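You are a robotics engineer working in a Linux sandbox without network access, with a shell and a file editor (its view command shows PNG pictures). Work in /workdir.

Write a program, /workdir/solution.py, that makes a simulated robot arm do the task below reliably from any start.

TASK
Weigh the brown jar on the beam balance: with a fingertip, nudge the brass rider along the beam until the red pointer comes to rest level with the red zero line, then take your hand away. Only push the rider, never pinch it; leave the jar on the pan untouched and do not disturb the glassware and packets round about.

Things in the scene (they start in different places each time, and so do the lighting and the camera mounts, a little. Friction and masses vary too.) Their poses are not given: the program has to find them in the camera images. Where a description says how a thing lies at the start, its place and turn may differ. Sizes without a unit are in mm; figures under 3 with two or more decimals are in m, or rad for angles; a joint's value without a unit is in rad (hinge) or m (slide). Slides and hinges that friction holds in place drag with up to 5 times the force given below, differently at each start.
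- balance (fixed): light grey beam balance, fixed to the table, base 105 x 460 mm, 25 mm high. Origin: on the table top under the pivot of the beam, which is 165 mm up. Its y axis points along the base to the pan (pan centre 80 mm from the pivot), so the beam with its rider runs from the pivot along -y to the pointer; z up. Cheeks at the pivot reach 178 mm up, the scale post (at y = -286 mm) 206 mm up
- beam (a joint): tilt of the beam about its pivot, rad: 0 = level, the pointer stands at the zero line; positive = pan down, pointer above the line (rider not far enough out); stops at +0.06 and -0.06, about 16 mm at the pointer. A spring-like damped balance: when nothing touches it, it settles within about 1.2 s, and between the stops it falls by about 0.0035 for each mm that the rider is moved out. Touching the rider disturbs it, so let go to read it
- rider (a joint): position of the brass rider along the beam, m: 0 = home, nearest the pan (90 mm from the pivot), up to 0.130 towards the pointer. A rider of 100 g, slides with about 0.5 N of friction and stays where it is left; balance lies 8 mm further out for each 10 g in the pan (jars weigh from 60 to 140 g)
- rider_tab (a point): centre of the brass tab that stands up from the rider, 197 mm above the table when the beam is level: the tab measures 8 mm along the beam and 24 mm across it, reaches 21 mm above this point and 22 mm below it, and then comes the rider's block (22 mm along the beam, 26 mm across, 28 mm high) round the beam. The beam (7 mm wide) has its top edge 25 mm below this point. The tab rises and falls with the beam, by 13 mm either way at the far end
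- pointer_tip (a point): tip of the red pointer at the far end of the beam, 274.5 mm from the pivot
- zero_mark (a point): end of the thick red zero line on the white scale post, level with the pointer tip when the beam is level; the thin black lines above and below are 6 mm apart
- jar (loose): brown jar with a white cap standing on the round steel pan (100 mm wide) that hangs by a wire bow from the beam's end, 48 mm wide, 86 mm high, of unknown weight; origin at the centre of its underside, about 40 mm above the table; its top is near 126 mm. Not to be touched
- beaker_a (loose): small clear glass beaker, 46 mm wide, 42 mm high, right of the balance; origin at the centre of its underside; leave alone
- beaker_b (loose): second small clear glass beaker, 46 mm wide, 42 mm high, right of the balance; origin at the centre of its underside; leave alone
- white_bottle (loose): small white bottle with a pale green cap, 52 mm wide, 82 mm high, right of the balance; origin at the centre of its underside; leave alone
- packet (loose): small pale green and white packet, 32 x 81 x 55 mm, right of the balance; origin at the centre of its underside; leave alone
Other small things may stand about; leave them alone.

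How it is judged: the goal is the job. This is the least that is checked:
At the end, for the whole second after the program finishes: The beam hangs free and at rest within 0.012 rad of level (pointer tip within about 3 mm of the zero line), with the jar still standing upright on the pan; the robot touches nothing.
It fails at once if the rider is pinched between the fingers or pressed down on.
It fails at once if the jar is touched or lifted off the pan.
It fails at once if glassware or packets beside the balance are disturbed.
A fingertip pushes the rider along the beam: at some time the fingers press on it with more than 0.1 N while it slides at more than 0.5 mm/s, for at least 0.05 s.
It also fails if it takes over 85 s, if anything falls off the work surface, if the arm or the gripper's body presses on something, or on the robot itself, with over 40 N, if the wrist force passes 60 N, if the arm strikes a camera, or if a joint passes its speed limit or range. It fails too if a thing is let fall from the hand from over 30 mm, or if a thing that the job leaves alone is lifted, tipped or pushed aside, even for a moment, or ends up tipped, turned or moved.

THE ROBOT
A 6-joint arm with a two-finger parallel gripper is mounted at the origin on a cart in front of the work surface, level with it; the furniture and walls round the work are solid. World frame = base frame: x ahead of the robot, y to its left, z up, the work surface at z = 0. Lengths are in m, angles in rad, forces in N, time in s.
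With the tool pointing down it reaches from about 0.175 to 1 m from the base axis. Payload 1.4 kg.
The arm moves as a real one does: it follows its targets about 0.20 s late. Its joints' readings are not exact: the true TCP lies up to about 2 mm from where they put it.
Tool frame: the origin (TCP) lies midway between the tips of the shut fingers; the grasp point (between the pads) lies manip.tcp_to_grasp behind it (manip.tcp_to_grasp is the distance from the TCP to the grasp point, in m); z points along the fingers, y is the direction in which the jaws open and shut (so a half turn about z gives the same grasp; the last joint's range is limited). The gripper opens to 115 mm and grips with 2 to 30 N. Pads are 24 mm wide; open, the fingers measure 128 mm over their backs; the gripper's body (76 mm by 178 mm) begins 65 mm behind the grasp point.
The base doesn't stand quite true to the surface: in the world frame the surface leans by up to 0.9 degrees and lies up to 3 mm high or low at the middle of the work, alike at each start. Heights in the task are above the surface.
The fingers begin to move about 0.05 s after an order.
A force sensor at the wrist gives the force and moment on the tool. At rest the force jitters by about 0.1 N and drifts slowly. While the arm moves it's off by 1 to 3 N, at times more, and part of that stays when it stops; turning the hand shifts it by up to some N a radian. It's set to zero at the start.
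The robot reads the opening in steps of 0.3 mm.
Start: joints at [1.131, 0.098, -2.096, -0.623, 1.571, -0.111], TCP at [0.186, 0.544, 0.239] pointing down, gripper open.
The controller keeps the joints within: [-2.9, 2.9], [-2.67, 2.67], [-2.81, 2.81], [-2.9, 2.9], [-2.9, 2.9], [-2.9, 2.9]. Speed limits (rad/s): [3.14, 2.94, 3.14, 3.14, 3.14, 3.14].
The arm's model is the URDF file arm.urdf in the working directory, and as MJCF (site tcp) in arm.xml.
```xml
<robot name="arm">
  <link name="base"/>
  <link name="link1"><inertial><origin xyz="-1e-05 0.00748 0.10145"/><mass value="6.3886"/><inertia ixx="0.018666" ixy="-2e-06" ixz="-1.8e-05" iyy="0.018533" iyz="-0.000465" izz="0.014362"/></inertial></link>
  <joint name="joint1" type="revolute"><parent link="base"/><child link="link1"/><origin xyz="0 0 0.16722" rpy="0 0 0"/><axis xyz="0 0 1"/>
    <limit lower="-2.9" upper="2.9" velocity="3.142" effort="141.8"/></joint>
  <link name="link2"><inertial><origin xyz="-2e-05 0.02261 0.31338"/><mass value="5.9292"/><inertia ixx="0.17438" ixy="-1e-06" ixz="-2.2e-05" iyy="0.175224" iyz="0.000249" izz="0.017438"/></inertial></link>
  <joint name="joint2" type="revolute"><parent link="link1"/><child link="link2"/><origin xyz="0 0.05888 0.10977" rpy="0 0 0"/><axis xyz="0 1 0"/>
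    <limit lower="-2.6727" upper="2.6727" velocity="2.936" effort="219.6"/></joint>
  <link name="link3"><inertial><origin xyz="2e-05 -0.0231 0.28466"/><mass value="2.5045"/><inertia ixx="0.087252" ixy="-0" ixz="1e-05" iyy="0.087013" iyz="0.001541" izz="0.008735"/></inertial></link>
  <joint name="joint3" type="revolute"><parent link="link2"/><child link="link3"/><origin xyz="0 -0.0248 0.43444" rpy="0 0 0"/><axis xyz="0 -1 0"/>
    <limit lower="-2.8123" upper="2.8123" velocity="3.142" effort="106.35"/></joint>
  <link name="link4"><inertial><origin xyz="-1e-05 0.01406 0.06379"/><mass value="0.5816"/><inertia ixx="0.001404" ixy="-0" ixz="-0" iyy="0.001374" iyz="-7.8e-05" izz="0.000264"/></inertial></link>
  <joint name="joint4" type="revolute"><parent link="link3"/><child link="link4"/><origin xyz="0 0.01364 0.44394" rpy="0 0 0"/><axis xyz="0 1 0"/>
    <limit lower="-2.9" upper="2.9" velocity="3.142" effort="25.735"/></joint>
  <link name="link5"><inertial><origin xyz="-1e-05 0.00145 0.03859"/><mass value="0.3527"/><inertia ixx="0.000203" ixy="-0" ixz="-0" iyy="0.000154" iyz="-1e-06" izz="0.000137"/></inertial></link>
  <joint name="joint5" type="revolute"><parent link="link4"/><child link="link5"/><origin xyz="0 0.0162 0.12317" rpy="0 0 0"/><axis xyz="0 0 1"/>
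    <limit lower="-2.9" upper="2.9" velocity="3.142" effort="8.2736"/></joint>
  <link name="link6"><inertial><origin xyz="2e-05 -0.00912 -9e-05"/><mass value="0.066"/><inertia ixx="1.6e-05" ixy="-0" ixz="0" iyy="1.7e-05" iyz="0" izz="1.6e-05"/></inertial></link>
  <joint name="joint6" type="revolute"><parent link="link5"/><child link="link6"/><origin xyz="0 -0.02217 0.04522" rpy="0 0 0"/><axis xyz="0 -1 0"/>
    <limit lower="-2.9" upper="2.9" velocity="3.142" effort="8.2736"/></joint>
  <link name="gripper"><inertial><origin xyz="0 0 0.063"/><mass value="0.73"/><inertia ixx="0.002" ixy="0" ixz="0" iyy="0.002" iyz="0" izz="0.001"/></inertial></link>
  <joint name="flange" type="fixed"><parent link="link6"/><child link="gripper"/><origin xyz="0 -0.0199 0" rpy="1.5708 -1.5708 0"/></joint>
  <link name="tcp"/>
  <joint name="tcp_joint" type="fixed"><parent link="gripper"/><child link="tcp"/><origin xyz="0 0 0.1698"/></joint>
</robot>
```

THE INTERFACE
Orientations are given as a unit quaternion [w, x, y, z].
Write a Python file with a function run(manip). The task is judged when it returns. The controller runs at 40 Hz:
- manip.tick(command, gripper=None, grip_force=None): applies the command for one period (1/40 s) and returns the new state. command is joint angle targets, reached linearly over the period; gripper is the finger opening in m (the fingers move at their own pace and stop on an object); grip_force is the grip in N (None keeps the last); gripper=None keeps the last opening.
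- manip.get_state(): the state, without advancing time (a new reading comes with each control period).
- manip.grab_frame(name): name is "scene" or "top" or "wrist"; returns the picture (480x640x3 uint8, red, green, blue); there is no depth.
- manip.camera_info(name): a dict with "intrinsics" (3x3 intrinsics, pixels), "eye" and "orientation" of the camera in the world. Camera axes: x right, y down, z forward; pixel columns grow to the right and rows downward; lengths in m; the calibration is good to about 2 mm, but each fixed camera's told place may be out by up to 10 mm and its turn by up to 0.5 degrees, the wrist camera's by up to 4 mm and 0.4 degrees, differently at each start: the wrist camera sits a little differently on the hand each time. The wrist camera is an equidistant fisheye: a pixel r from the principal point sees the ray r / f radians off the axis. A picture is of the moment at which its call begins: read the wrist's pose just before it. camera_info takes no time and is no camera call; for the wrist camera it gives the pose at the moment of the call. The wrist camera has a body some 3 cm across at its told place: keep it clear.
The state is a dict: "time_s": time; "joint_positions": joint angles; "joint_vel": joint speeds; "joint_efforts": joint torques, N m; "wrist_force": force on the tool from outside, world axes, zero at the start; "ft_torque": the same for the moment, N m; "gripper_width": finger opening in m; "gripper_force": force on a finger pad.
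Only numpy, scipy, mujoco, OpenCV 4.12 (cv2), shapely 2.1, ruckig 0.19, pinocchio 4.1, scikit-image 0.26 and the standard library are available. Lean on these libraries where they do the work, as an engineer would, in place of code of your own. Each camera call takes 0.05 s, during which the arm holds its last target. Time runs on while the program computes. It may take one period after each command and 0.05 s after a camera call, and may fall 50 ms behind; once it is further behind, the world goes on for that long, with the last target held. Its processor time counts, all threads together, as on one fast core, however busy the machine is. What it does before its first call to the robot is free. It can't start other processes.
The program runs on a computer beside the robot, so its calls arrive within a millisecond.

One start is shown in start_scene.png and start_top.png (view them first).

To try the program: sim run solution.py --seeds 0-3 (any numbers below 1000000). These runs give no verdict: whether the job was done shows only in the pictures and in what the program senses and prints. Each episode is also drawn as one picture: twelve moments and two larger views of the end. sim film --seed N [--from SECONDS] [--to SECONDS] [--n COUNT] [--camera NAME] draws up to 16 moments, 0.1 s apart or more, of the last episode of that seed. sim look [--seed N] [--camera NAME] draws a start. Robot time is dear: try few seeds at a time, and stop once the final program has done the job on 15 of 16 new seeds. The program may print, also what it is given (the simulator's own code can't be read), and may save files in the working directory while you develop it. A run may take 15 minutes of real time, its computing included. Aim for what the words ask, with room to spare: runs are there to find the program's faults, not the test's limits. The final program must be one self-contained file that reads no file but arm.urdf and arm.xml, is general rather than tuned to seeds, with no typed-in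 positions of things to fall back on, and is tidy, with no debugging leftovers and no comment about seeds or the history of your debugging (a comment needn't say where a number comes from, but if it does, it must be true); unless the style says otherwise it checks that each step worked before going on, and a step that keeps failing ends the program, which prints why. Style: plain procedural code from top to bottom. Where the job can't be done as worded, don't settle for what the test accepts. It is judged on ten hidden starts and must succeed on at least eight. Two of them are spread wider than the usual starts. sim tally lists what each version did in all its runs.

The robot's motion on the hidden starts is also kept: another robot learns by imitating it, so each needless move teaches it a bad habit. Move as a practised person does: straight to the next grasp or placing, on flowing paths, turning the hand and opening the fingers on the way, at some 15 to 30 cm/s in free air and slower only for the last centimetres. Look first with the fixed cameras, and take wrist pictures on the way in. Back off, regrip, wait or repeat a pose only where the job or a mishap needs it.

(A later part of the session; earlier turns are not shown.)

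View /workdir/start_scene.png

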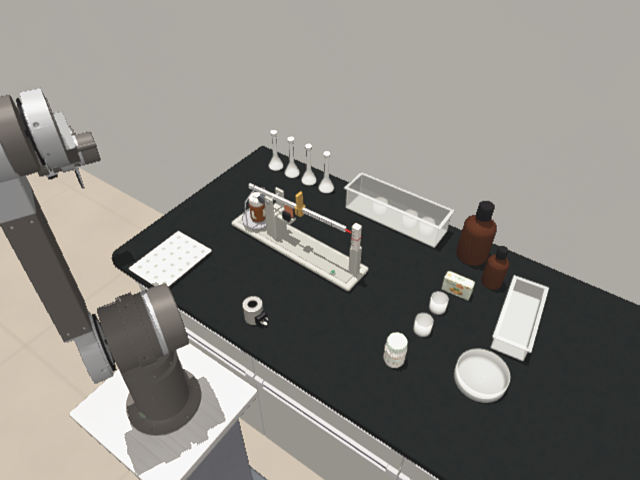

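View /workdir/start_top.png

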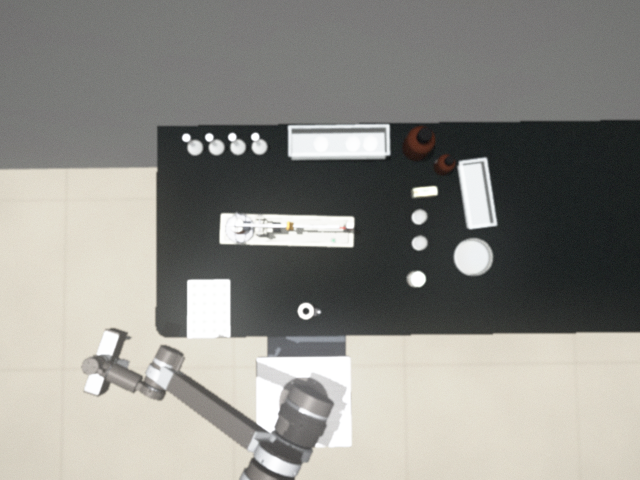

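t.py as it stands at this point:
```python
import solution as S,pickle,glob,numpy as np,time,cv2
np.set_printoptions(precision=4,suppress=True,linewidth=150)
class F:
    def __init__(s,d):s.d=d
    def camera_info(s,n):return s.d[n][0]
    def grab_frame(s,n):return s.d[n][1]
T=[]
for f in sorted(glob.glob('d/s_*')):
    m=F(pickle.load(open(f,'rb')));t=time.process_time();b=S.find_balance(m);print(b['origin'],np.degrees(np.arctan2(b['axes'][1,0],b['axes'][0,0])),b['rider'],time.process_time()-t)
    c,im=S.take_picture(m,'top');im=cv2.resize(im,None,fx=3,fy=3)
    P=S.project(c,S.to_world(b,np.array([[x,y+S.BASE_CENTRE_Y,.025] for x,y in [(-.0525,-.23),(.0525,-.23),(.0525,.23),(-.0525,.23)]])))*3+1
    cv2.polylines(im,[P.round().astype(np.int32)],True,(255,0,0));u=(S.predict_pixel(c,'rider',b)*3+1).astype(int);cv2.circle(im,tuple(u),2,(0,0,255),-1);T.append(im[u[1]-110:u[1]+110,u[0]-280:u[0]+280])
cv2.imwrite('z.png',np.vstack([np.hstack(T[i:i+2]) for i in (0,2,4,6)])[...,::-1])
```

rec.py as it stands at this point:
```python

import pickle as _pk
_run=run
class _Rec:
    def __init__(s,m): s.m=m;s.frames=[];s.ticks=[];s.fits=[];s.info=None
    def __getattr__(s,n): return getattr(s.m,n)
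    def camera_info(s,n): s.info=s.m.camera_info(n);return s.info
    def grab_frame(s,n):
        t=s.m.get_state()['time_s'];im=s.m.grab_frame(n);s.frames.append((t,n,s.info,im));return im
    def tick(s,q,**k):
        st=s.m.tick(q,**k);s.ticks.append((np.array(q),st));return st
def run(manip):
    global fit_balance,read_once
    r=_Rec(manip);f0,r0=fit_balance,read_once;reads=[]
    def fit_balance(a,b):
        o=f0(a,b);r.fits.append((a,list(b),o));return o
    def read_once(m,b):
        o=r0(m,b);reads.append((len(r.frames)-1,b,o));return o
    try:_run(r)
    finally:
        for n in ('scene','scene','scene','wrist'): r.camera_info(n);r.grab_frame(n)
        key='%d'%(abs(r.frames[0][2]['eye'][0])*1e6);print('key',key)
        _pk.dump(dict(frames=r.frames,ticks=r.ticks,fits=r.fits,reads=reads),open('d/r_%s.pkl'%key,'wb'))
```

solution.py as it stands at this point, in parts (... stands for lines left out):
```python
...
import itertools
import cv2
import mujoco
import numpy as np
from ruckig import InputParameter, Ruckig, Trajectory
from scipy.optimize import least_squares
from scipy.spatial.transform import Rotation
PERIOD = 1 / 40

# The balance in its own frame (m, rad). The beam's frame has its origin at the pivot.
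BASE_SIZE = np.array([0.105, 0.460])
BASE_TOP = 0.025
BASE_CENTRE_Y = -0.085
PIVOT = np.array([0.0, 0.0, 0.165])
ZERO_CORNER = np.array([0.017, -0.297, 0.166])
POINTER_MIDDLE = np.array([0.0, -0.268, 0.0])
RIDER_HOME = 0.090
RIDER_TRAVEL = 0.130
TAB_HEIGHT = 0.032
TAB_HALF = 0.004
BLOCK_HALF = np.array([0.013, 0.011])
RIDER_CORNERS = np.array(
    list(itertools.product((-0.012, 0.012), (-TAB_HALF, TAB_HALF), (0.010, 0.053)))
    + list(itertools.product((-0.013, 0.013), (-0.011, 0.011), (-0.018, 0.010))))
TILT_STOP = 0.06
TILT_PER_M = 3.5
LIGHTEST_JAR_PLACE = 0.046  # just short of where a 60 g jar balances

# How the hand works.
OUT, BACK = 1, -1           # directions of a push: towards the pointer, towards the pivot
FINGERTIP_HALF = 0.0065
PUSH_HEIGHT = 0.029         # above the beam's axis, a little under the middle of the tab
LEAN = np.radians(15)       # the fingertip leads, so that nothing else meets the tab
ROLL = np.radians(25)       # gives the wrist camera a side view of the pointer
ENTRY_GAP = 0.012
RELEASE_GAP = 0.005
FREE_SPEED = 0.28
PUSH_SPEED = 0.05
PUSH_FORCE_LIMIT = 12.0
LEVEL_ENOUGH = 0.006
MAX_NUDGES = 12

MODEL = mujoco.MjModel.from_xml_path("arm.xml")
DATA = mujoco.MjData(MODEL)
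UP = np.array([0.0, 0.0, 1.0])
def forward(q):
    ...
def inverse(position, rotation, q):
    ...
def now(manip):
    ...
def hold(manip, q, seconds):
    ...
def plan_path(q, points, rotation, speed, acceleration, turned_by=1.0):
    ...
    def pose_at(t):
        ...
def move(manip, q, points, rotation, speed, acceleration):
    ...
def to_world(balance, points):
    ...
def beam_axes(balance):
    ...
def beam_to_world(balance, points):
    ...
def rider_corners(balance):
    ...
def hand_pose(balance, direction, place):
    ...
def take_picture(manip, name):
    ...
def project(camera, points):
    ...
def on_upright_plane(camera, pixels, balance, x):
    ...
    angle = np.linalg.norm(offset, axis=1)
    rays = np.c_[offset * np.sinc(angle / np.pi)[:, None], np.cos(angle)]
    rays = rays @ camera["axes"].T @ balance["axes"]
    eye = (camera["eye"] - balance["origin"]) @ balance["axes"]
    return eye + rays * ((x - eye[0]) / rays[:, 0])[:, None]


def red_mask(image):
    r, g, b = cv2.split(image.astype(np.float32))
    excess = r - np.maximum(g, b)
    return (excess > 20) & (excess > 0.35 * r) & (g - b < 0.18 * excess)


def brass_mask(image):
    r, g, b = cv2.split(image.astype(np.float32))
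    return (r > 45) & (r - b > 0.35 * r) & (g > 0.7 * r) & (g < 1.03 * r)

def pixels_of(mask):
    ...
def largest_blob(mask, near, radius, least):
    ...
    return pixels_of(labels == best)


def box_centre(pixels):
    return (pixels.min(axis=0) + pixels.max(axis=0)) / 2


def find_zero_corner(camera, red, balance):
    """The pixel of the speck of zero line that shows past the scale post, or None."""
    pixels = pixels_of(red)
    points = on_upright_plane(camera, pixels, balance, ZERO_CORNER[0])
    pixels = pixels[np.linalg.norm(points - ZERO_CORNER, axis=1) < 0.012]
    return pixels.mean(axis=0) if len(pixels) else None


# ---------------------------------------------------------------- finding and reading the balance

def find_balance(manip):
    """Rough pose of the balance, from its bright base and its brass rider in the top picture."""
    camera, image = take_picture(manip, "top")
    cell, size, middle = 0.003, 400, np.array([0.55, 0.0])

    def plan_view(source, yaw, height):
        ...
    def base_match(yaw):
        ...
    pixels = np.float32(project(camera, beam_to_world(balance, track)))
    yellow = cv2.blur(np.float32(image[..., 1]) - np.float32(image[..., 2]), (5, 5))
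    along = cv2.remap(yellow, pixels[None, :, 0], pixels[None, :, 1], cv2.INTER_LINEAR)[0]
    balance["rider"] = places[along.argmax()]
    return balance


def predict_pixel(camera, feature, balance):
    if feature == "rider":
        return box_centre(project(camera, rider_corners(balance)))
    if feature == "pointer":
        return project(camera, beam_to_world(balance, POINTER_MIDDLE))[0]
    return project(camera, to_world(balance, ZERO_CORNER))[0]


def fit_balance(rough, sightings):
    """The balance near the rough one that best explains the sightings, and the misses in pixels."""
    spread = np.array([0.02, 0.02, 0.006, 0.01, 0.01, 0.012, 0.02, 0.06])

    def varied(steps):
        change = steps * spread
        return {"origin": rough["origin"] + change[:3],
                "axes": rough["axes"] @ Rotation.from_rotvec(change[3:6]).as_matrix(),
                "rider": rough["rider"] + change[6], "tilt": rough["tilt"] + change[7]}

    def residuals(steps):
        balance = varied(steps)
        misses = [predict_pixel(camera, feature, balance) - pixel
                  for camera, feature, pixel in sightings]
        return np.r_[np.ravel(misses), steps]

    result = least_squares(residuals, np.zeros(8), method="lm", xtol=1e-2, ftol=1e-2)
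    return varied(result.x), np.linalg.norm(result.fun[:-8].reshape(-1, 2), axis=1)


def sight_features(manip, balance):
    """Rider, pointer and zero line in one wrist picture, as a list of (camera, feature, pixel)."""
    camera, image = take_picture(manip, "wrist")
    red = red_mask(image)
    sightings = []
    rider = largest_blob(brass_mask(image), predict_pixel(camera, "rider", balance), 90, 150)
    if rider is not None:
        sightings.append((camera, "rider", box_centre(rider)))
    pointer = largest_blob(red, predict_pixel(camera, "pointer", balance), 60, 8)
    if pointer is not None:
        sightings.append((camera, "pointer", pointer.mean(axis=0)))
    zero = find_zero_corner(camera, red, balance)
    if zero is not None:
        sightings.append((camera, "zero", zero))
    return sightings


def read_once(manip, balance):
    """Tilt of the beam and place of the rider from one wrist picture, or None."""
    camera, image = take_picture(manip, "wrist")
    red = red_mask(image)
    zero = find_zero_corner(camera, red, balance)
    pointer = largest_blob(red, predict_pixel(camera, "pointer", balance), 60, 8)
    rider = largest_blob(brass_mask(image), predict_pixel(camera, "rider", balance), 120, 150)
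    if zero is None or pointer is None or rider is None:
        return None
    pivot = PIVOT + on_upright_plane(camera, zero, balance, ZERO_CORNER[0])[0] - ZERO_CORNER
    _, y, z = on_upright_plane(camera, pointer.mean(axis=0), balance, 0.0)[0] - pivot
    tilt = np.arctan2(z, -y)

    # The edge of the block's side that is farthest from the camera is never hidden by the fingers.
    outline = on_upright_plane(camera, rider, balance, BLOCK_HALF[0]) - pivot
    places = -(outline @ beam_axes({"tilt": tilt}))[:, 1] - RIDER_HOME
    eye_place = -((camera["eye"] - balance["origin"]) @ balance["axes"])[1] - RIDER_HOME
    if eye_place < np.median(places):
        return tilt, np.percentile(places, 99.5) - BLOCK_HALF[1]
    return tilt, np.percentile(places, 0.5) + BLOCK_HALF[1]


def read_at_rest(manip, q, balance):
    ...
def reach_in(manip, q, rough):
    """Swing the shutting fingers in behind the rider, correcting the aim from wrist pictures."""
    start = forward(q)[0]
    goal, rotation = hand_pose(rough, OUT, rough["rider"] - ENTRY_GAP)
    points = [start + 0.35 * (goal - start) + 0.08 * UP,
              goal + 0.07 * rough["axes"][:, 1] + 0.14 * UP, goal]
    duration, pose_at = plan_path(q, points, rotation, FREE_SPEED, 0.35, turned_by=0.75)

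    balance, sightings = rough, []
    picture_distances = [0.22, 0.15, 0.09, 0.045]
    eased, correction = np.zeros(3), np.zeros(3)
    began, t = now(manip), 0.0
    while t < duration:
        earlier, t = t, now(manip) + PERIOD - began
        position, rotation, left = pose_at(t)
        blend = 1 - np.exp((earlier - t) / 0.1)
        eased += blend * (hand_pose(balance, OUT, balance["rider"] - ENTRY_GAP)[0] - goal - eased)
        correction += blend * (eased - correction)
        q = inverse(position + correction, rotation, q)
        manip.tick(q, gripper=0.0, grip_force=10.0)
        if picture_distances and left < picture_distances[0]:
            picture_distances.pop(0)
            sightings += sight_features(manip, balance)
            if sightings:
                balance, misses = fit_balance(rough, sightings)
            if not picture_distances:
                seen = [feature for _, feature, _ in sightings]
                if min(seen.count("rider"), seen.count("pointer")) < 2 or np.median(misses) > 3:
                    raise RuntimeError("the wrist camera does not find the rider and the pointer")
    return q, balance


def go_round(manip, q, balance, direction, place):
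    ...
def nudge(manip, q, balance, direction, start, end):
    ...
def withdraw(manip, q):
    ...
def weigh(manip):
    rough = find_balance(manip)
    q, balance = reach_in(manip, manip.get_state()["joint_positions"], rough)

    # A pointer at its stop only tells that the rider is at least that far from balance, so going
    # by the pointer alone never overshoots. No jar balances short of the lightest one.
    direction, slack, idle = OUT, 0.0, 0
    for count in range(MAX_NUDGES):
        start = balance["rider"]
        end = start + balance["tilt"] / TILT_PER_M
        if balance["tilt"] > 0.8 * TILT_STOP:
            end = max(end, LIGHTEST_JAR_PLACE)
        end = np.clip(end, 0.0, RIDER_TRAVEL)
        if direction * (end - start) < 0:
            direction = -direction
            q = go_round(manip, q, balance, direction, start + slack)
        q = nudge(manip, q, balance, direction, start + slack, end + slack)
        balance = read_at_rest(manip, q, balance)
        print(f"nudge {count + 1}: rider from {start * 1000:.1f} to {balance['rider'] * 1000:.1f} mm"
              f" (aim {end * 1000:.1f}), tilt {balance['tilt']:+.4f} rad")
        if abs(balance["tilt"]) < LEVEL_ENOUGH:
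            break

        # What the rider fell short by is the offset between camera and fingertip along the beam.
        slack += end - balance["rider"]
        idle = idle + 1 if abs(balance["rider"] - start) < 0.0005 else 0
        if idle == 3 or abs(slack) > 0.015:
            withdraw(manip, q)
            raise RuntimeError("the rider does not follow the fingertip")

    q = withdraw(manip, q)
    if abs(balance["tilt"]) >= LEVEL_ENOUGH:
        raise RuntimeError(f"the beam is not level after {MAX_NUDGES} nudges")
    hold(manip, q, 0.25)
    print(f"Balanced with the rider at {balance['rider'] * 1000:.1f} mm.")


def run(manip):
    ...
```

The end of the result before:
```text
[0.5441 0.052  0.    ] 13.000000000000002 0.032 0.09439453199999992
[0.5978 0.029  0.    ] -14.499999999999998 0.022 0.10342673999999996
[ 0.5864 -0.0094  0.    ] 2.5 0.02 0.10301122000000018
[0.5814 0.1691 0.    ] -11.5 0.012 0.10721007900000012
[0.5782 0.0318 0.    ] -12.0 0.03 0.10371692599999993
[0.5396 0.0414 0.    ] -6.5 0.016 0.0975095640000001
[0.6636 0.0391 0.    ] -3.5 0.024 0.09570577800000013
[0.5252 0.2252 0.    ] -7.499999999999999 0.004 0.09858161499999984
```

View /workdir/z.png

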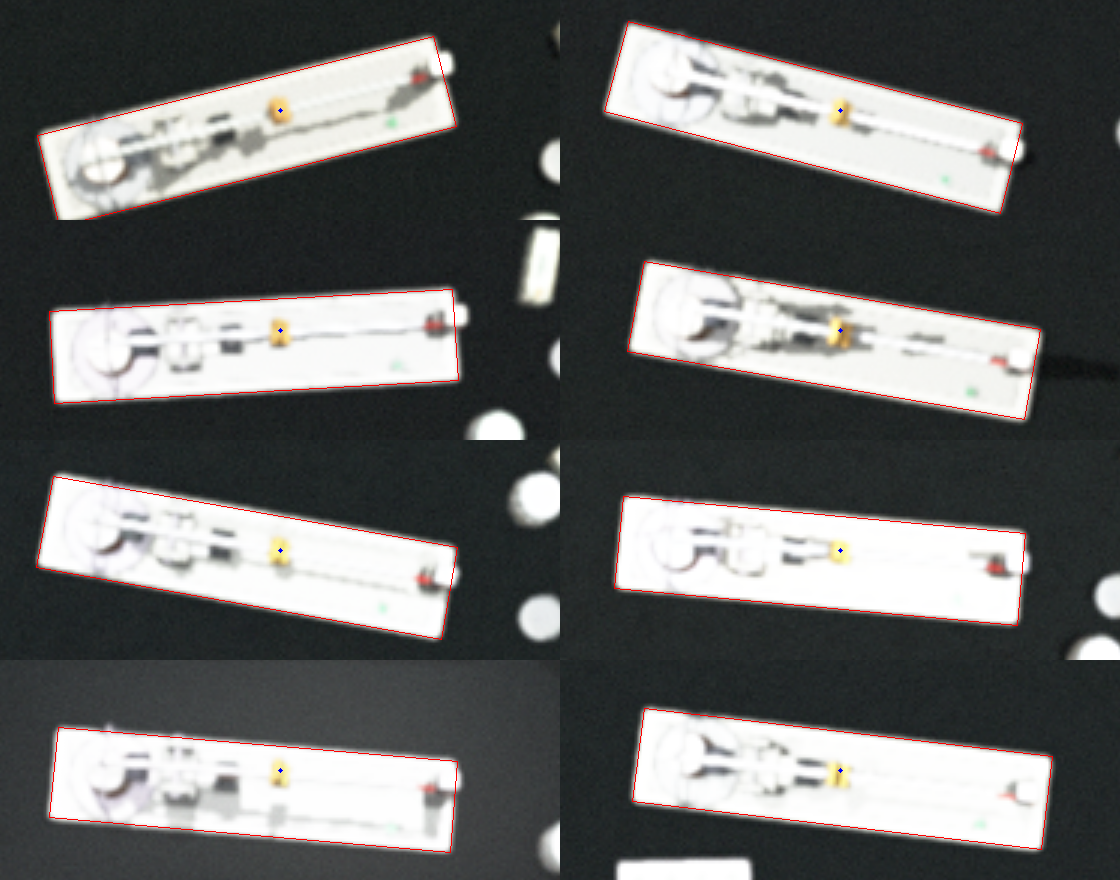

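```bash
cd /workdir; cat solution.py rec.py > dev.py; sim run dev.py --seeds 0-1
cat > an.py <<'E'
import solution as S,pickle,glob,numpy as np,cv2,sys,os
import matplotlib
E
python -c "import matplotlib; print('mpl')"
```

```text
seed 0: ran (11.2 s, 0.05 s of it while the program computed)
  peaks (forces smoothed over 0.04 s; joint_speed as a share of its limit): {'wrist_N': 3.23, 'joint_speed': 0.19}
  printed:
    nudge 1: rider from 19.7 to 46.5 mm (aim 46.0), tilt +0.0222 rad
    nudge 2: rider from 46.5 to 52.8 mm (aim 52.8), tilt +0.0022 rad
    Balanced with the rider at 52.8 mm.
    key 399586
seed 1: ran (14.05 s, 0.05 s of it while the program computed)
  peaks (forces smoothed over 0.04 s; joint_speed as a share of its limit): {'wrist_N': 1.7, 'joint_speed': 0.18}
  printed:
    nudge 1: rider from 28.7 to 52.6 mm (aim 54.5), tilt +0.0569 rad
    nudge 2: rider from 52.6 to 69.1 mm (aim 68.8), tilt +0.0536 rad
    nudge 3: rider from 69.1 to 85.0 mm (aim 84.4), tilt +0.0020 rad
    Balanced with the rider at 85.0 mm.
    key 394519
seed 0 drawn, picture: /workdir/pics/film_11_0.png
seed 1 drawn, picture: /workdir/pics/film_11_1.png
2 run
Traceback (most recent call last):
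  File "<string>", line 1, in <module>
    import matplotlib; print('mpl')
    ^^^^^^^^^^^^^^^^^
ModuleNotFoundError: No module named 'matplotlib'
```

```bash
cd /workdir; cat > an.py <<'E'
import solution as S,pickle,glob,numpy as np,cv2,sys,os
from scipy.spatial.transform import Rotation as Rot
np.set_printoptions(precision=4,suppress=True,linewidth=170)
def plot(t,Y,rng,name,W=1800,H=200):
    im=np.full((H,W,3),255,np.uint8)
    for k in range(int(t[-1])+1): x=int(k/t[-1]*W);cv2.line(im,(x,0),(x,H),(220,220,220))
    for y,c in zip(Y,[(255,0,0),(0,150,0),(0,0,255)]):
        cv2.polylines(im,[np.c_[t/t[-1]*W,H-(y-rng[0])/(rng[1]-rng[0])*H].astype(np.int32)],False,c)
    cv2.putText(im,f'{name} {rng}',(5,15),0,.5,(0,0,0));im[-1]=0;return im
d=pickle.load(open('d/r_%s.pkl'%sys.argv[1],'rb'))
for a,s,(b,m) in d['fits']:
    print(b['origin']-a['origin'],Rot.from_matrix(a['axes'].T@b['axes']).as_rotvec(),round(a['rider'],4),round(b['rider'],4),round(b['tilt'],4),[x[1][0] for x in s],m.round(1))
for i,b,o in d['reads']: print(round(d['frames'][i][0],2),None if o is None else np.array(o))
t=np.array([s['time_s'] for q,s in d['ticks']])
P=np.array([S.forward(s['joint_positions'])[0] for q,s in d['ticks']]);C=np.array([S.forward(q)[0] for q,s in d['ticks']])
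L=(P-b['origin'])@b['axes'];LC=(C-b['origin'])@b['axes']
F=np.array([s['wrist_force'] for q,s in d['ticks']])@b['axes']
v=np.linalg.norm(np.diff(P,axis=0),axis=1)/np.diff(t)
cv2.imwrite('z.png',np.vstack([plot(t[1:],[v],(0,.4),'speed'),plot(t,[L[:,1],LC[:,1]],(-.2,-.08),'y',H=400),plot(t,[L[:,2],LC[:,2]],(.18,.3),'z'),plot(t,F.T,(-4,4),'F')]))
W=[f[3] for f in d['frames'] if f[1]=='wrist'];W=W[:4]+[W[i] for i in np.linspace(4,len(W)-1,5).astype(int)]
cv2.imwrite('w.png',np.vstack([np.hstack(W[i:i+3]) for i in (0,3,6)])[...,::-1])
E
python an.py 394519
```

View /workdir/z.png

View /workdir/w.png

```text
[ 0.004  -0.0049  0.0008] [0.     0.0001 0.0001] 0.032 0.0382 0.0684 ['r'] [0.]
[ 0.0066 -0.0114 -0.0017] [-0.0006  0.0003 -0.0053] 0.032 0.0315 0.0984 ['r', 'r', 'p'] [0.4 0.6 0.3]
[ 0.0072 -0.0163 -0.0029] [-0.0002  0.0003 -0.006 ] 0.032 0.0295 0.094 ['r', 'r', 'p', 'r', 'p'] [0.3 0.5 0.4 0.4 0.1]
[ 0.0074 -0.0172 -0.0025] [-0.0001  0.0003 -0.0062] 0.032 0.0287 0.0905 ['r', 'r', 'p', 'r', 'p', 'r', 'p'] [0.2 0.5 0.5 0.3 0.2 0.  0.2]
5.53 [0.0549 0.0528]
5.65 [0.0577 0.0524]
5.78 [0.0571 0.0525]
5.9 [0.0568 0.0527]
6.03 [0.0569 0.0524]
7.62 [0.0479 0.0693]
7.75 [0.0517 0.0691]
7.88 [0.0528 0.0689]
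8.0 [0.0537 0.0688]
8.12 [0.0537 0.0689]
8.25 [0.0535 0.0692]
9.8 [0.026  0.0854]
9.93 [0.0135 0.0849]
10.05 [0.0066 0.0851]
10.18 [0.0041 0.0851]
10.3 [0.0012 0.0853]
10.43 [0.0009 0.0854]
10.55 [-0.0017  0.0855]
10.68 [-0.0021  0.0855]
10.8 [0.0016 0.085 ]
10.93 [0.0019 0.085 ]
11.05 [0.002 0.085]
11.18 [0.0019 0.085 ]
```

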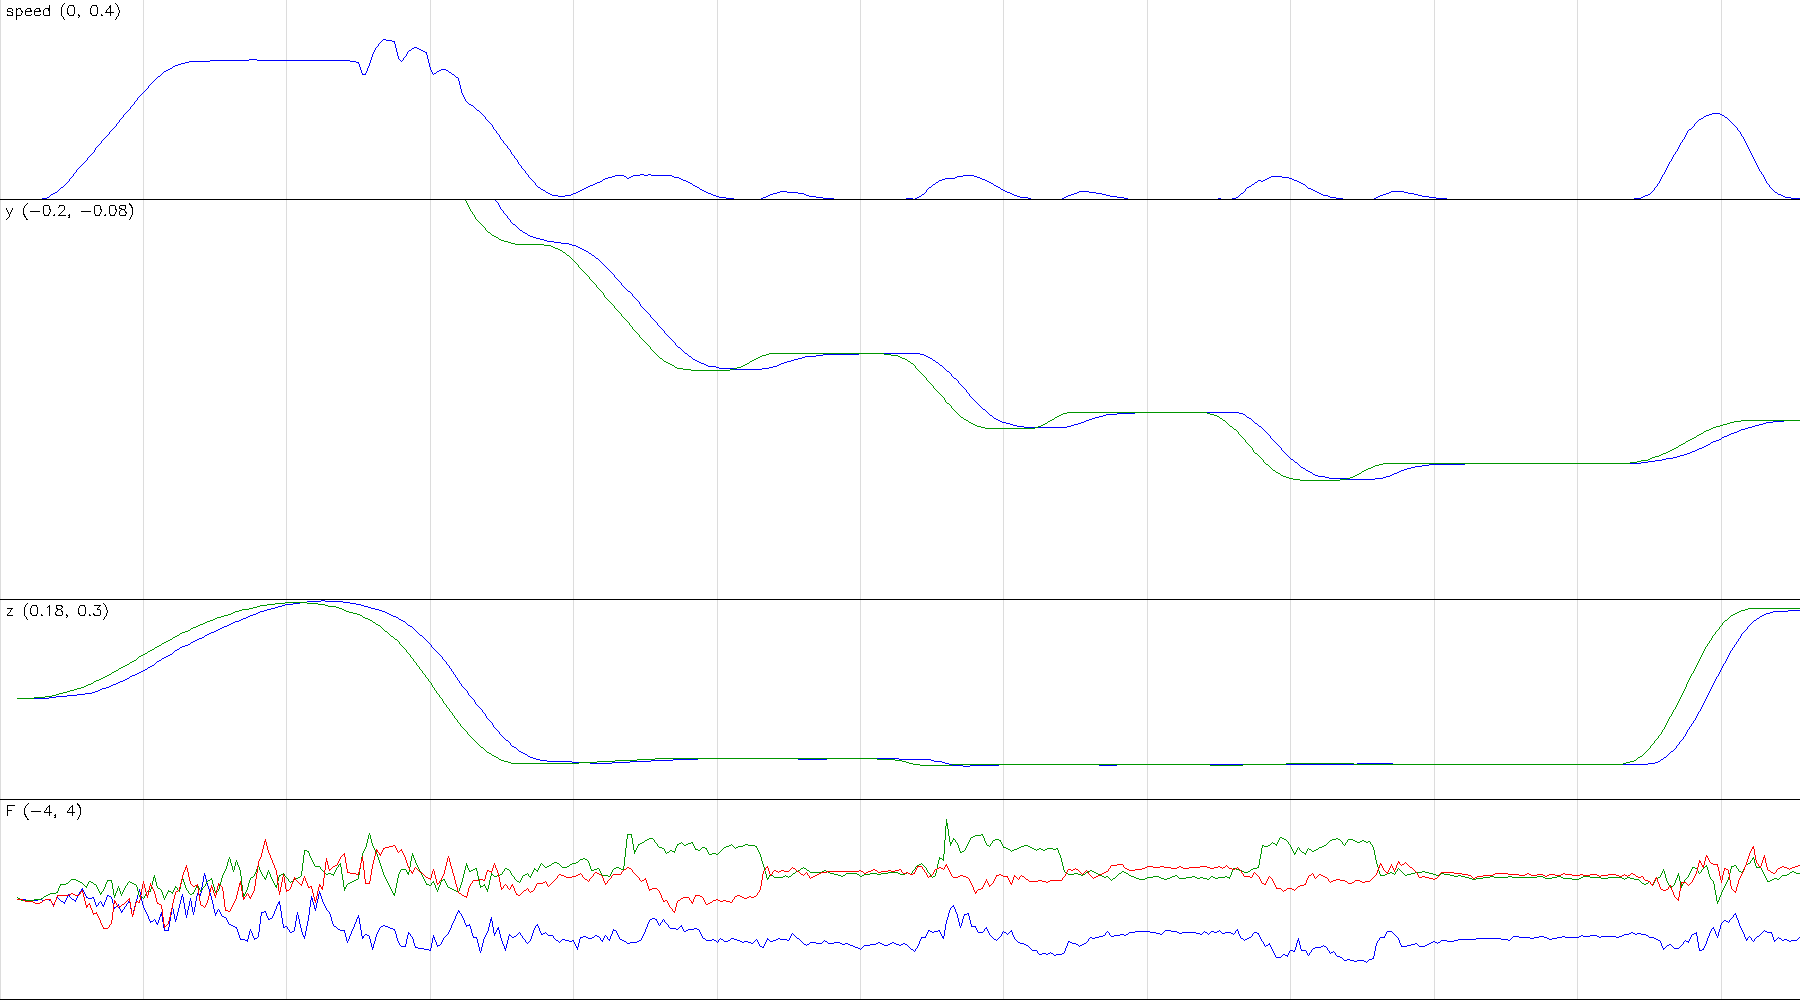

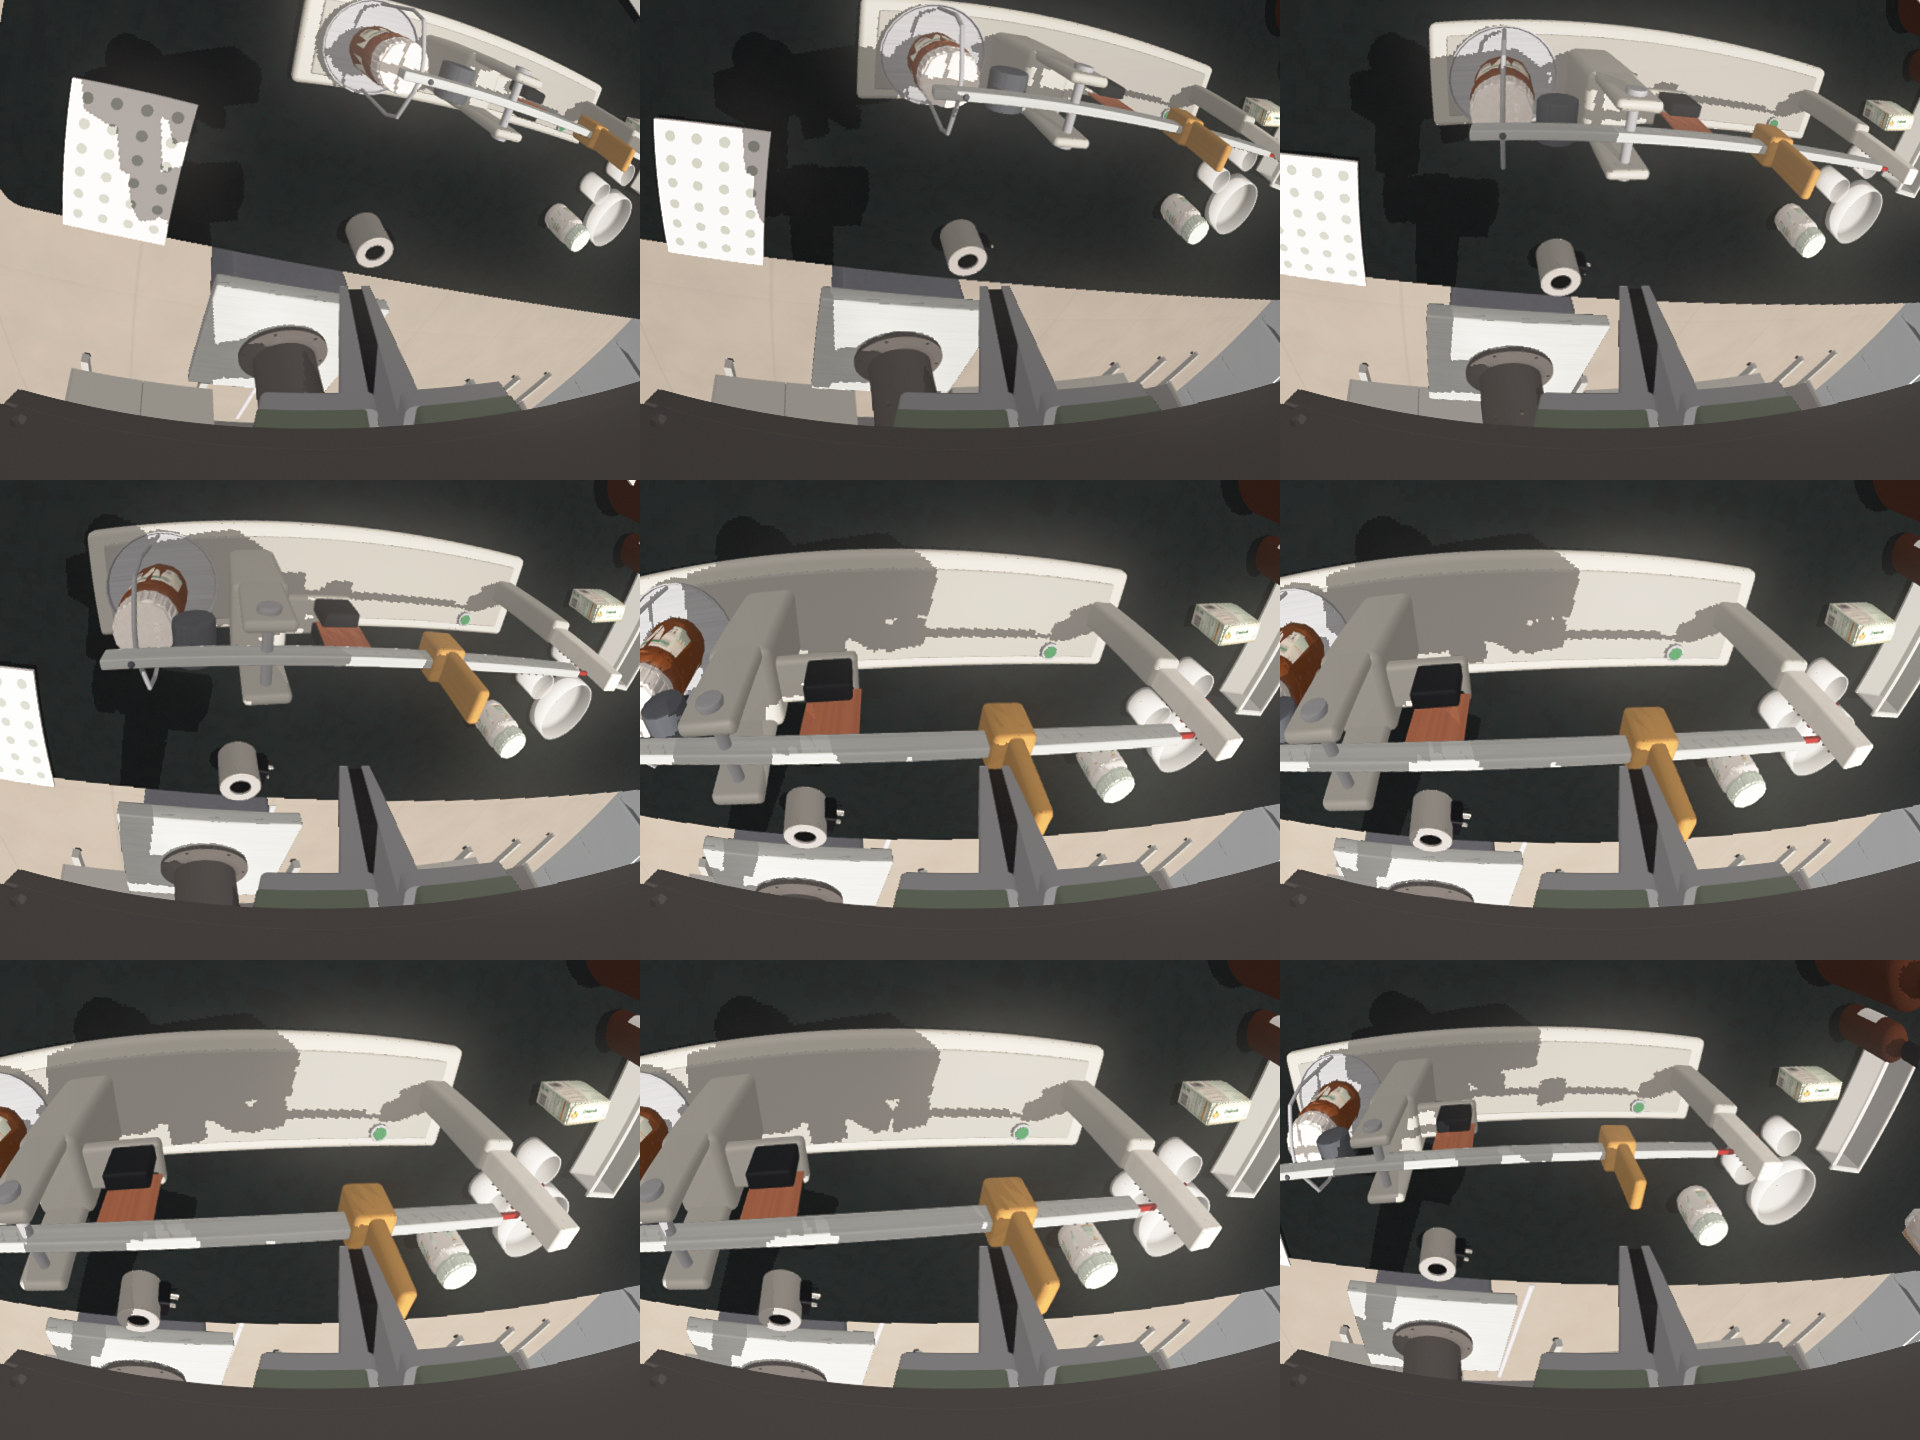

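```bash
cd /workdir; python an.py 399586; cat > t.py <<'E'
import solution as S,pickle,glob,numpy as np,cv2,sys
T=[]
for k in ('394519','399586'):
    d=pickle.load(open(f'd/r_{k}.pkl','rb'));b=d['fits'][-1][2][0]
    class F:
        def camera_info(s,n):return f[2]
        def grab_frame(s,n):return f[3]
    W=[f for f in d['frames'] if f[1]=='wrist']
    for f in [W[3],W[7],W[-8],W[-2]]:
        c,im=S.take_picture(F(),'wrist');x,y=S.predict_pixel(c,'zero',b).astype(int)
        im=cv2.copyMakeBorder(im,60,60,60,60,0);r,g,bb=cv2.split(im.astype(float))
        sc=np.clip((r-2*g+bb)*5,0,255).astype(np.uint8)
        T.append(np.vstack([cv2.resize(a[y+30:y+100,x+5:x+85],None,fx=6,fy=6,interpolation=0) for a in (im,cv2.merge([sc,sc,S.red_mask(im).astype(np.uint8)*255]))]))
cv2.imwrite('z.png',np.vstack([np.hstack(T[:4]),np.hstack(T[4:])])[...,::-1])
E
python t.py
```

View /workdir/z.png

```text
[-0.0073 -0.0008  0.0002] [ 0.0001 -0.0003 -0.0003] 0.022 0.0248 0.0617 ['r'] [0.]
[-0.0073  0.0003  0.0008] [-0.0002 -0.0004 -0.0003] 0.022 0.0241 0.0689 ['r', 'r'] [0.1 0.1]
[-0.0078 -0.002   0.0002] [-0.0004 -0.0003 -0.0014] 0.022 0.0216 0.0787 ['r', 'r', 'r', 'p'] [0.1 0.1 0.1 0.1]
[-0.0082 -0.0033  0.0016] [-0.0001 -0.0002 -0.0014] 0.022 0.0197 0.0705 ['r', 'r', 'r', 'p', 'r', 'p'] [0.1 0.2 0.3 0.3 0.4 0.2]
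5.62 [0.0447 0.0462]
5.75 [0.0309 0.0463]
5.88 [0.0259 0.0465]
6.0 [0.0235 0.0465]
6.12 [0.0229 0.0466]
6.25 [0.0225 0.0466]
6.38 [0.0219 0.0464]
7.83 [0.0084 0.0526]
7.95 [0.0039 0.0529]
8.07 [0.0035 0.0528]
8.2 [0.0025 0.0529]
8.32 [0.0019 0.0526]
```

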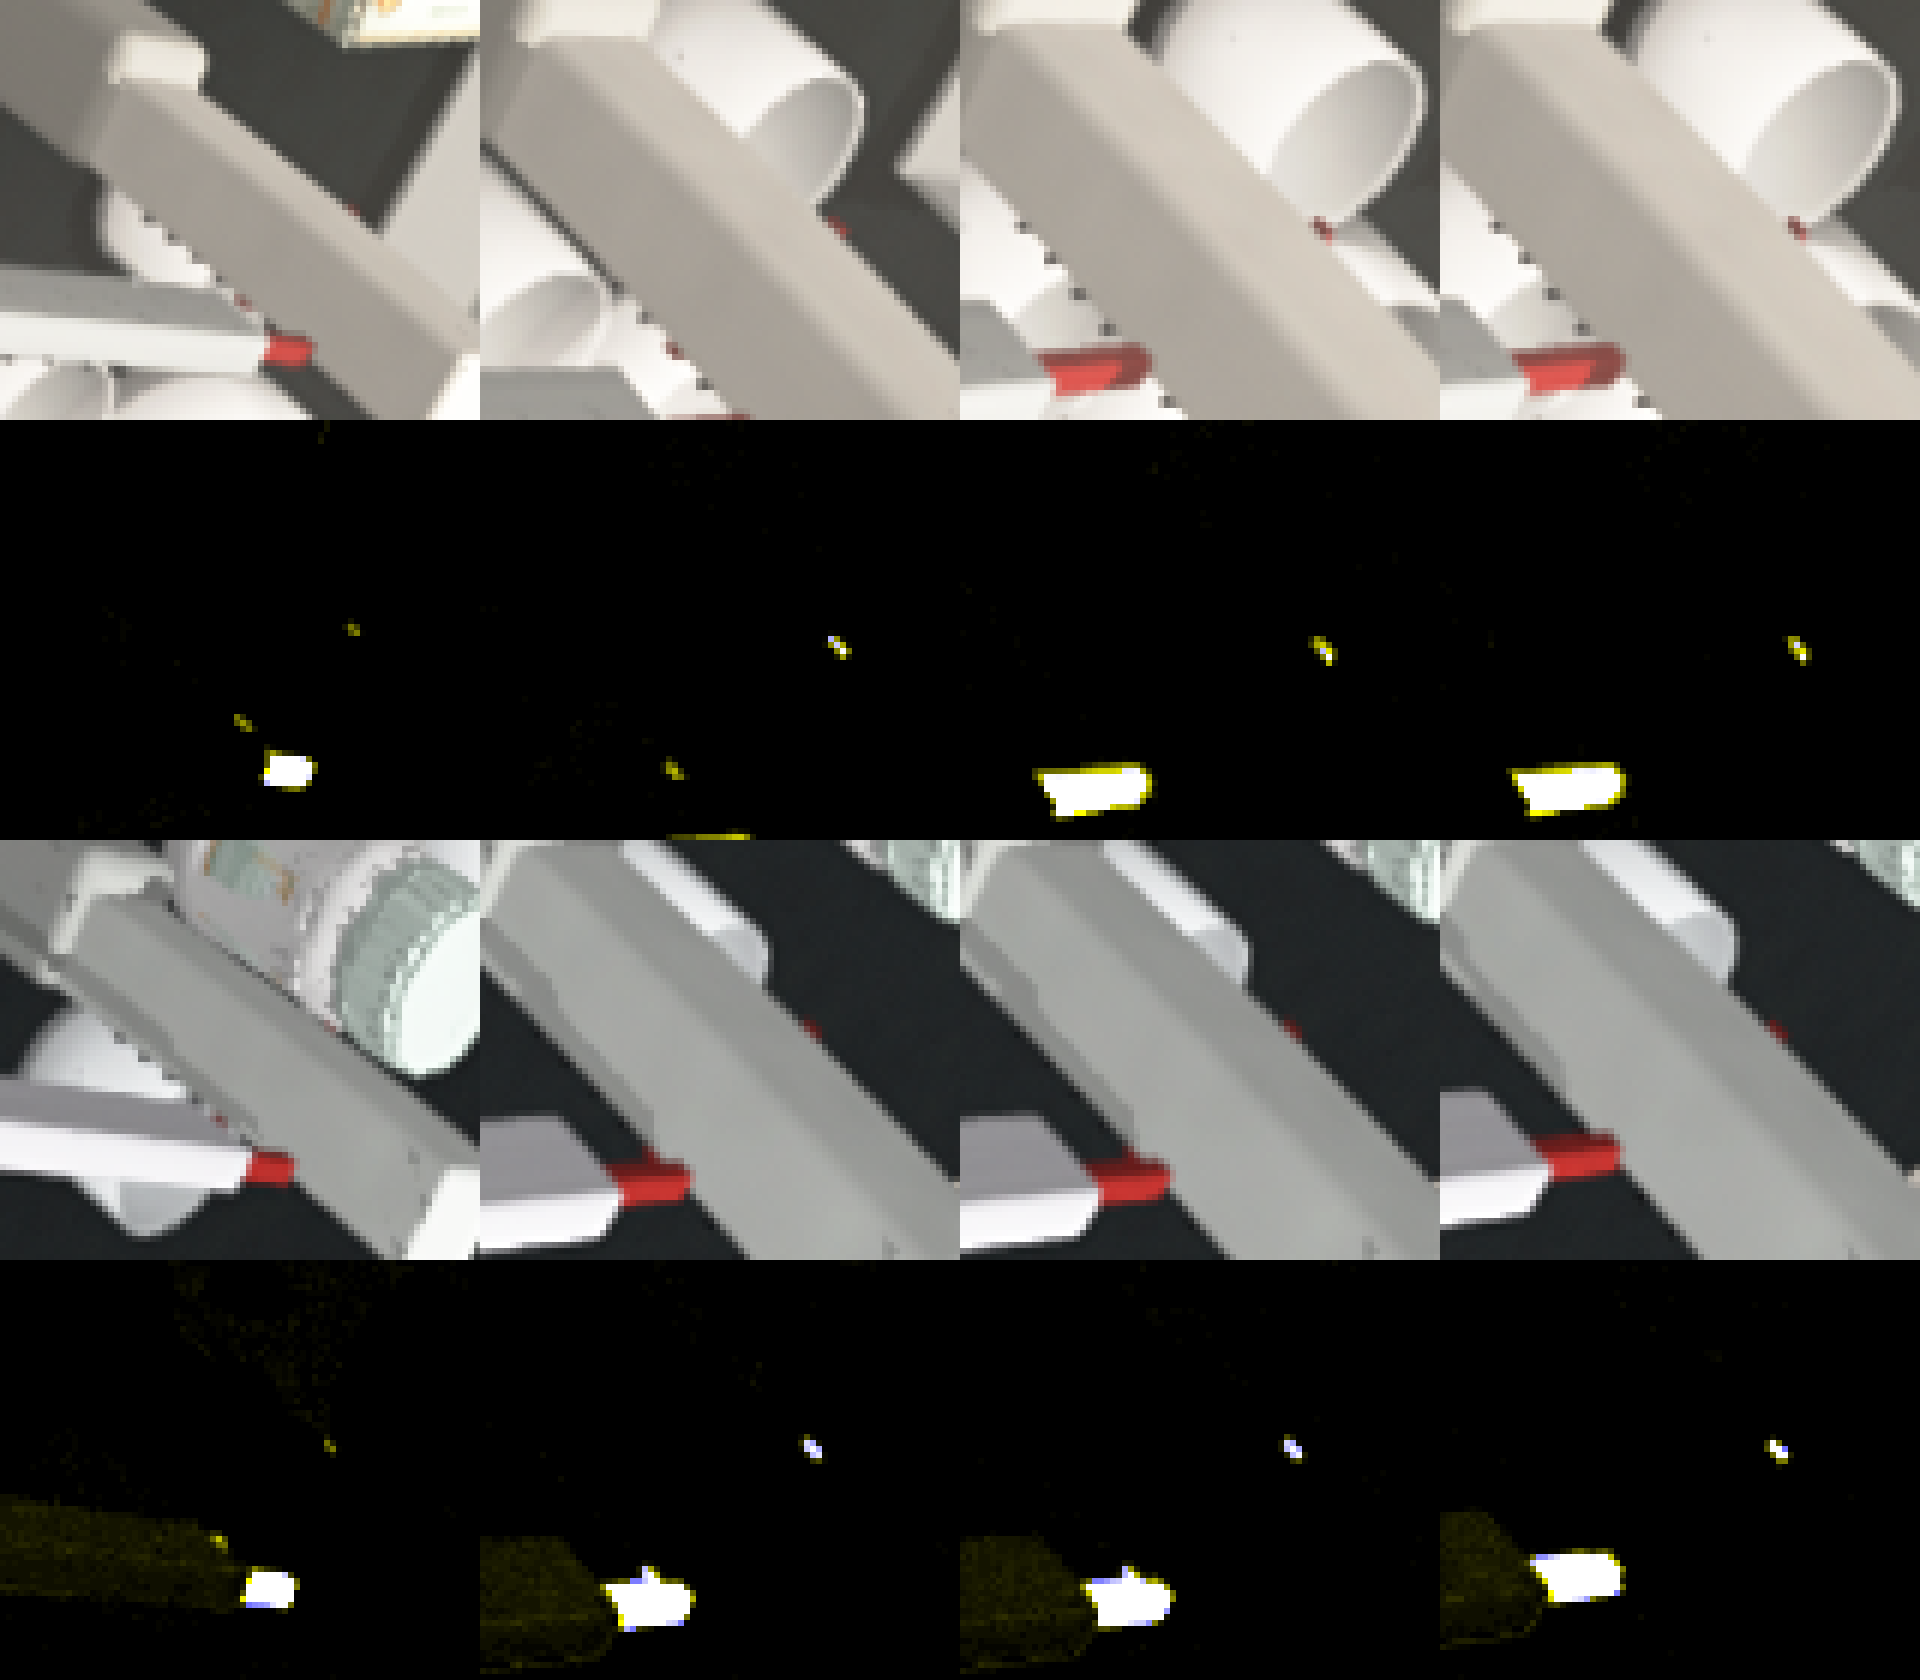

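```bash
cd /workdir; python - <<'E'
s=open('solution.py').read()
def rep(a,b):
    global s
    assert s.count(a)==1,a
    s=s.replace(a,b)
rep('POINTER_MIDDLE = np.array([0.0, -0.268, 0.0])','POINTER_TIP = np.array([0.0, -0.2745, 0.0])')
rep('LIGHTEST_JAR_PLACE = 0.046  # just short of where a 60 g jar balances','LIGHTEST_JAR_PLACE = 0.048  # where a 60 g jar balances')
rep('RELEASE_GAP = 0.005\n','RELEASE_GAP = 0.005\nFIRST_PUSH_SHORT = 0.003    # allows for the unknown offset between wrist camera and fingertip\n')
rep('''def red_mask(image):
    r, g, b = cv2.split(image.astype(np.float32))
    excess = r - np.maximum(g, b)
    return (excess > 20) & (excess > 0.35 * r) & (g - b < 0.18 * excess)
''','''def redness(image):
    """How much pure red each pixel holds, whatever grey it is mixed with; zero where little."""
    r, g, b = cv2.split(image.astype(np.float32))
    amount = np.minimum(r - 2 * g + b, r - g)
    return amount * ((amount > 15) & (g - b < 0.35 * (r - g)))
''')
a=s.index('def find_zero_corner');b=s.index('# ---------------------------------------------------------------- finding')
s=s[:a]+'''def predict_pixel(camera, feature, balance):
    if feature == "rider":
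        return box_centre(project(camera, rider_corners(balance)))
    if feature == "pointer":
        return project(camera, beam_to_world(balance, POINTER_TIP))[0]
    return project(camera, to_world(balance, ZERO_CORNER))[0]


def find_pointer_tip(camera, red, balance):
    """The pixel at the end of the pointer's centre line, or None."""
    expected = predict_pixel(camera, "pointer", balance)
    pixels = largest_blob(red > 35, expected, 60, 12)
    if pixels is None:
        return None
    along = expected - project(camera, beam_to_world(balance, 0.95 * POINTER_TIP))[0]
    along /= np.linalg.norm(along)
    middle = pixels.mean(axis=0)
    return middle + along * np.percentile((pixels - middle) @ along, 95)


def find_zero_corner(camera, red, balance, tip):
    """The pixel of the speck of zero line that shows past the scale post, or None.

    It is sought from the pointer's tip: a fixed way further along the beam, and at most as far
    above or below as the stops allow.
    """
    pixels = pixels_of(red > 0)
    points = on_upright_plane(camera, pixels, balance, ZERO_CORNER[0]) - ZERO_CORNER
    points -= on_upright_plane(camera, tip, balance, 0.0) - PIVOT - POINTER_TIP
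    pixels = pixels[(np.abs(points[:, 1]) < 0.007) & (np.abs(points[:, 2]) < 0.022)]
    if not len(pixels):
        return None
    weights = red[pixels[:, 1].astype(int), pixels[:, 0].astype(int)]
    speck = np.linalg.norm(pixels - pixels[weights.argmax()], axis=1) < 5
    return np.average(pixels[speck], axis=0, weights=weights[speck])


def look(manip, balance):
    """One wrist picture: the camera, the rider's pixels, the pointer's tip and the zero corner."""
    camera, image = take_picture(manip, "wrist")
    red = redness(image)
    rider = largest_blob(brass_mask(image), predict_pixel(camera, "rider", balance), 120, 150)
    tip = find_pointer_tip(camera, red, balance)
    zero = None if tip is None else find_zero_corner(camera, red, balance, tip)
    return camera, rider, tip, zero


'''+s[b:]
a=s.rindex('def predict_pixel');b=s.index('def fit_balance');s=s[:a]+s[b:]
a=s.index('def sight_features');b=s.index('    pivot = PIVOT + on_up')
s=s[:a]+'''def sight_features(manip, balance):
    """What one wrist picture shows, as a list of (camera, feature, pixel)."""
    camera, rider, tip, zero = look(manip, balance)
    found = {"rider": None if rider is None else box_centre(rider), "pointer": tip, "zero": zero}
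    return [(camera, feature, pixel) for feature, pixel in found.items() if pixel is not None]


def read_once(manip, balance):
    """Tilt of the beam and place of the rider from one wrist picture, or None."""
    camera, rider, tip, zero = look(manip, balance)
    if rider is None or zero is None:
        return None
'''+s[b:]
rep('camera, pointer.mean(axis=0), balance','camera, tip, balance')
rep('[0.22, 0.15, 0.09, 0.045]','[0.16, 0.10, 0.05, 0.015, 0.001]')
rep('''            if not picture_distances:
''','''            if len(picture_distances) == 2:
''')
rep('''"tilt": rough["tilt"] + change[7]}''','''"tilt": rough["tilt"] + change[7]}''')
rep('OUT, 0.0, 0\n','OUT, -FIRST_PUSH_SHORT, 0\n')
open('solution.py','w').write(s)
E
cat > t.py <<'E'
import solution as S,pickle,glob,numpy as np,cv2,sys
np.set_printoptions(precision=4,suppress=True,linewidth=170)
from scipy.spatial.transform import Rotation as Rot
for k in sys.argv[1:]:
    d=pickle.load(open(f'd/r_{k}.pkl','rb'));a=b=d['fits'][-1][0]
    class F:
        def camera_info(s,n):return f[2]
        def grab_frame(s,n):return f[3]
    W=[f for f in d['frames'] if f[1]=='wrist'];s=[];n=len(d['fits'])
    for f in W[:n]:
        s+=S.sight_features(F(),b);b,m=S.fit_balance(a,s)
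        print(b['origin']-a['origin'],Rot.from_matrix(a['axes'].T@b['axes']).as_rotvec(),round(a['rider'],4),round(b['rider'],4),round(b['tilt'],4),''.join(x[1][0] for x in s),m.round(1))
    for f in W[n:]:print(round(f[0],2),np.array(S.read_once(F(),b)))
E
python t.py 394519 399586
```

```text
[ 0.004  -0.0049  0.0008] [0.     0.0001 0.0001] 0.032 0.0382 0.0684 r [0.]
[ 0.0062 -0.0096 -0.0018] [-0.0005  0.0003 -0.006 ] 0.032 0.0336 0.0951 rrp [0.4 0.5 0.3]
[ 0.0089 -0.0209  0.0003] [-0.0045  0.001  -0.015 ] 0.032 0.0249 0.0635 rrprpz [0.2 0.6 0.1 0.3 0.2 0.5]
[ 0.0089 -0.0204  0.0002] [-0.0047  0.0014 -0.0156] 0.032 0.0254 0.0649 rrprpzrpz [0.2 0.5 0.1 0.3 0.1 0.6 0.1 0.1 0.5]
5.53 [0.0588 0.0494]
5.65 [0.0589 0.0494]
5.78 [0.0596 0.0494]
5.9 [0.0592 0.0493]
6.03 [0.0587 0.0496]
7.62 [0.0521 0.0666]
7.75 [0.055  0.0665]
7.88 [0.0572 0.0662]
8.0 [0.0575 0.0663]
8.12 [0.0565 0.0664]
8.25 [0.0566 0.0667]
9.8 None
9.93 None
10.05 None
10.18 None
10.3 None
10.43 None
10.55 None
10.68 None
10.8 None
10.93 None
11.05 None
11.18 None
12.7 [0.0041 0.0819]
[-0.0073 -0.0008  0.0002] [ 0.0001 -0.0003 -0.0003] 0.022 0.0248 0.0617 r [0.]
[-0.0073  0.0003  0.0008] [-0.0002 -0.0004 -0.0003] 0.022 0.0241 0.0689 rr [0.1 0.1]
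[-0.0077 -0.0013  0.0004] [-0.0003 -0.0003 -0.0009] 0.022 0.0223 0.0759 rrrp [0.2 0.1 0.1 0. ]
[-0.008  -0.0024  0.0018] [ 0.0001  0.0005 -0.002 ] 0.022 0.0205 0.0683 rrrprpz [0.1 0.2 0.3 0.1 0.4 0.3 0.4]
5.62 [0.0437 0.0464]
5.75 [0.0317 0.0463]
5.88 [0.0256 0.0463]
6.0 [0.024  0.0463]
6.12 [0.0243 0.0464]
6.25 [0.0232 0.0463]
6.38 [0.0218 0.0464]
7.83 [0.0086 0.0529]
7.95 [0.0046 0.0528]
8.07 [0.0027 0.053 ]
8.2 [0.0025 0.0529]
8.32 [0.0019 0.0528]
9.85 [0.0004 0.0529]
```

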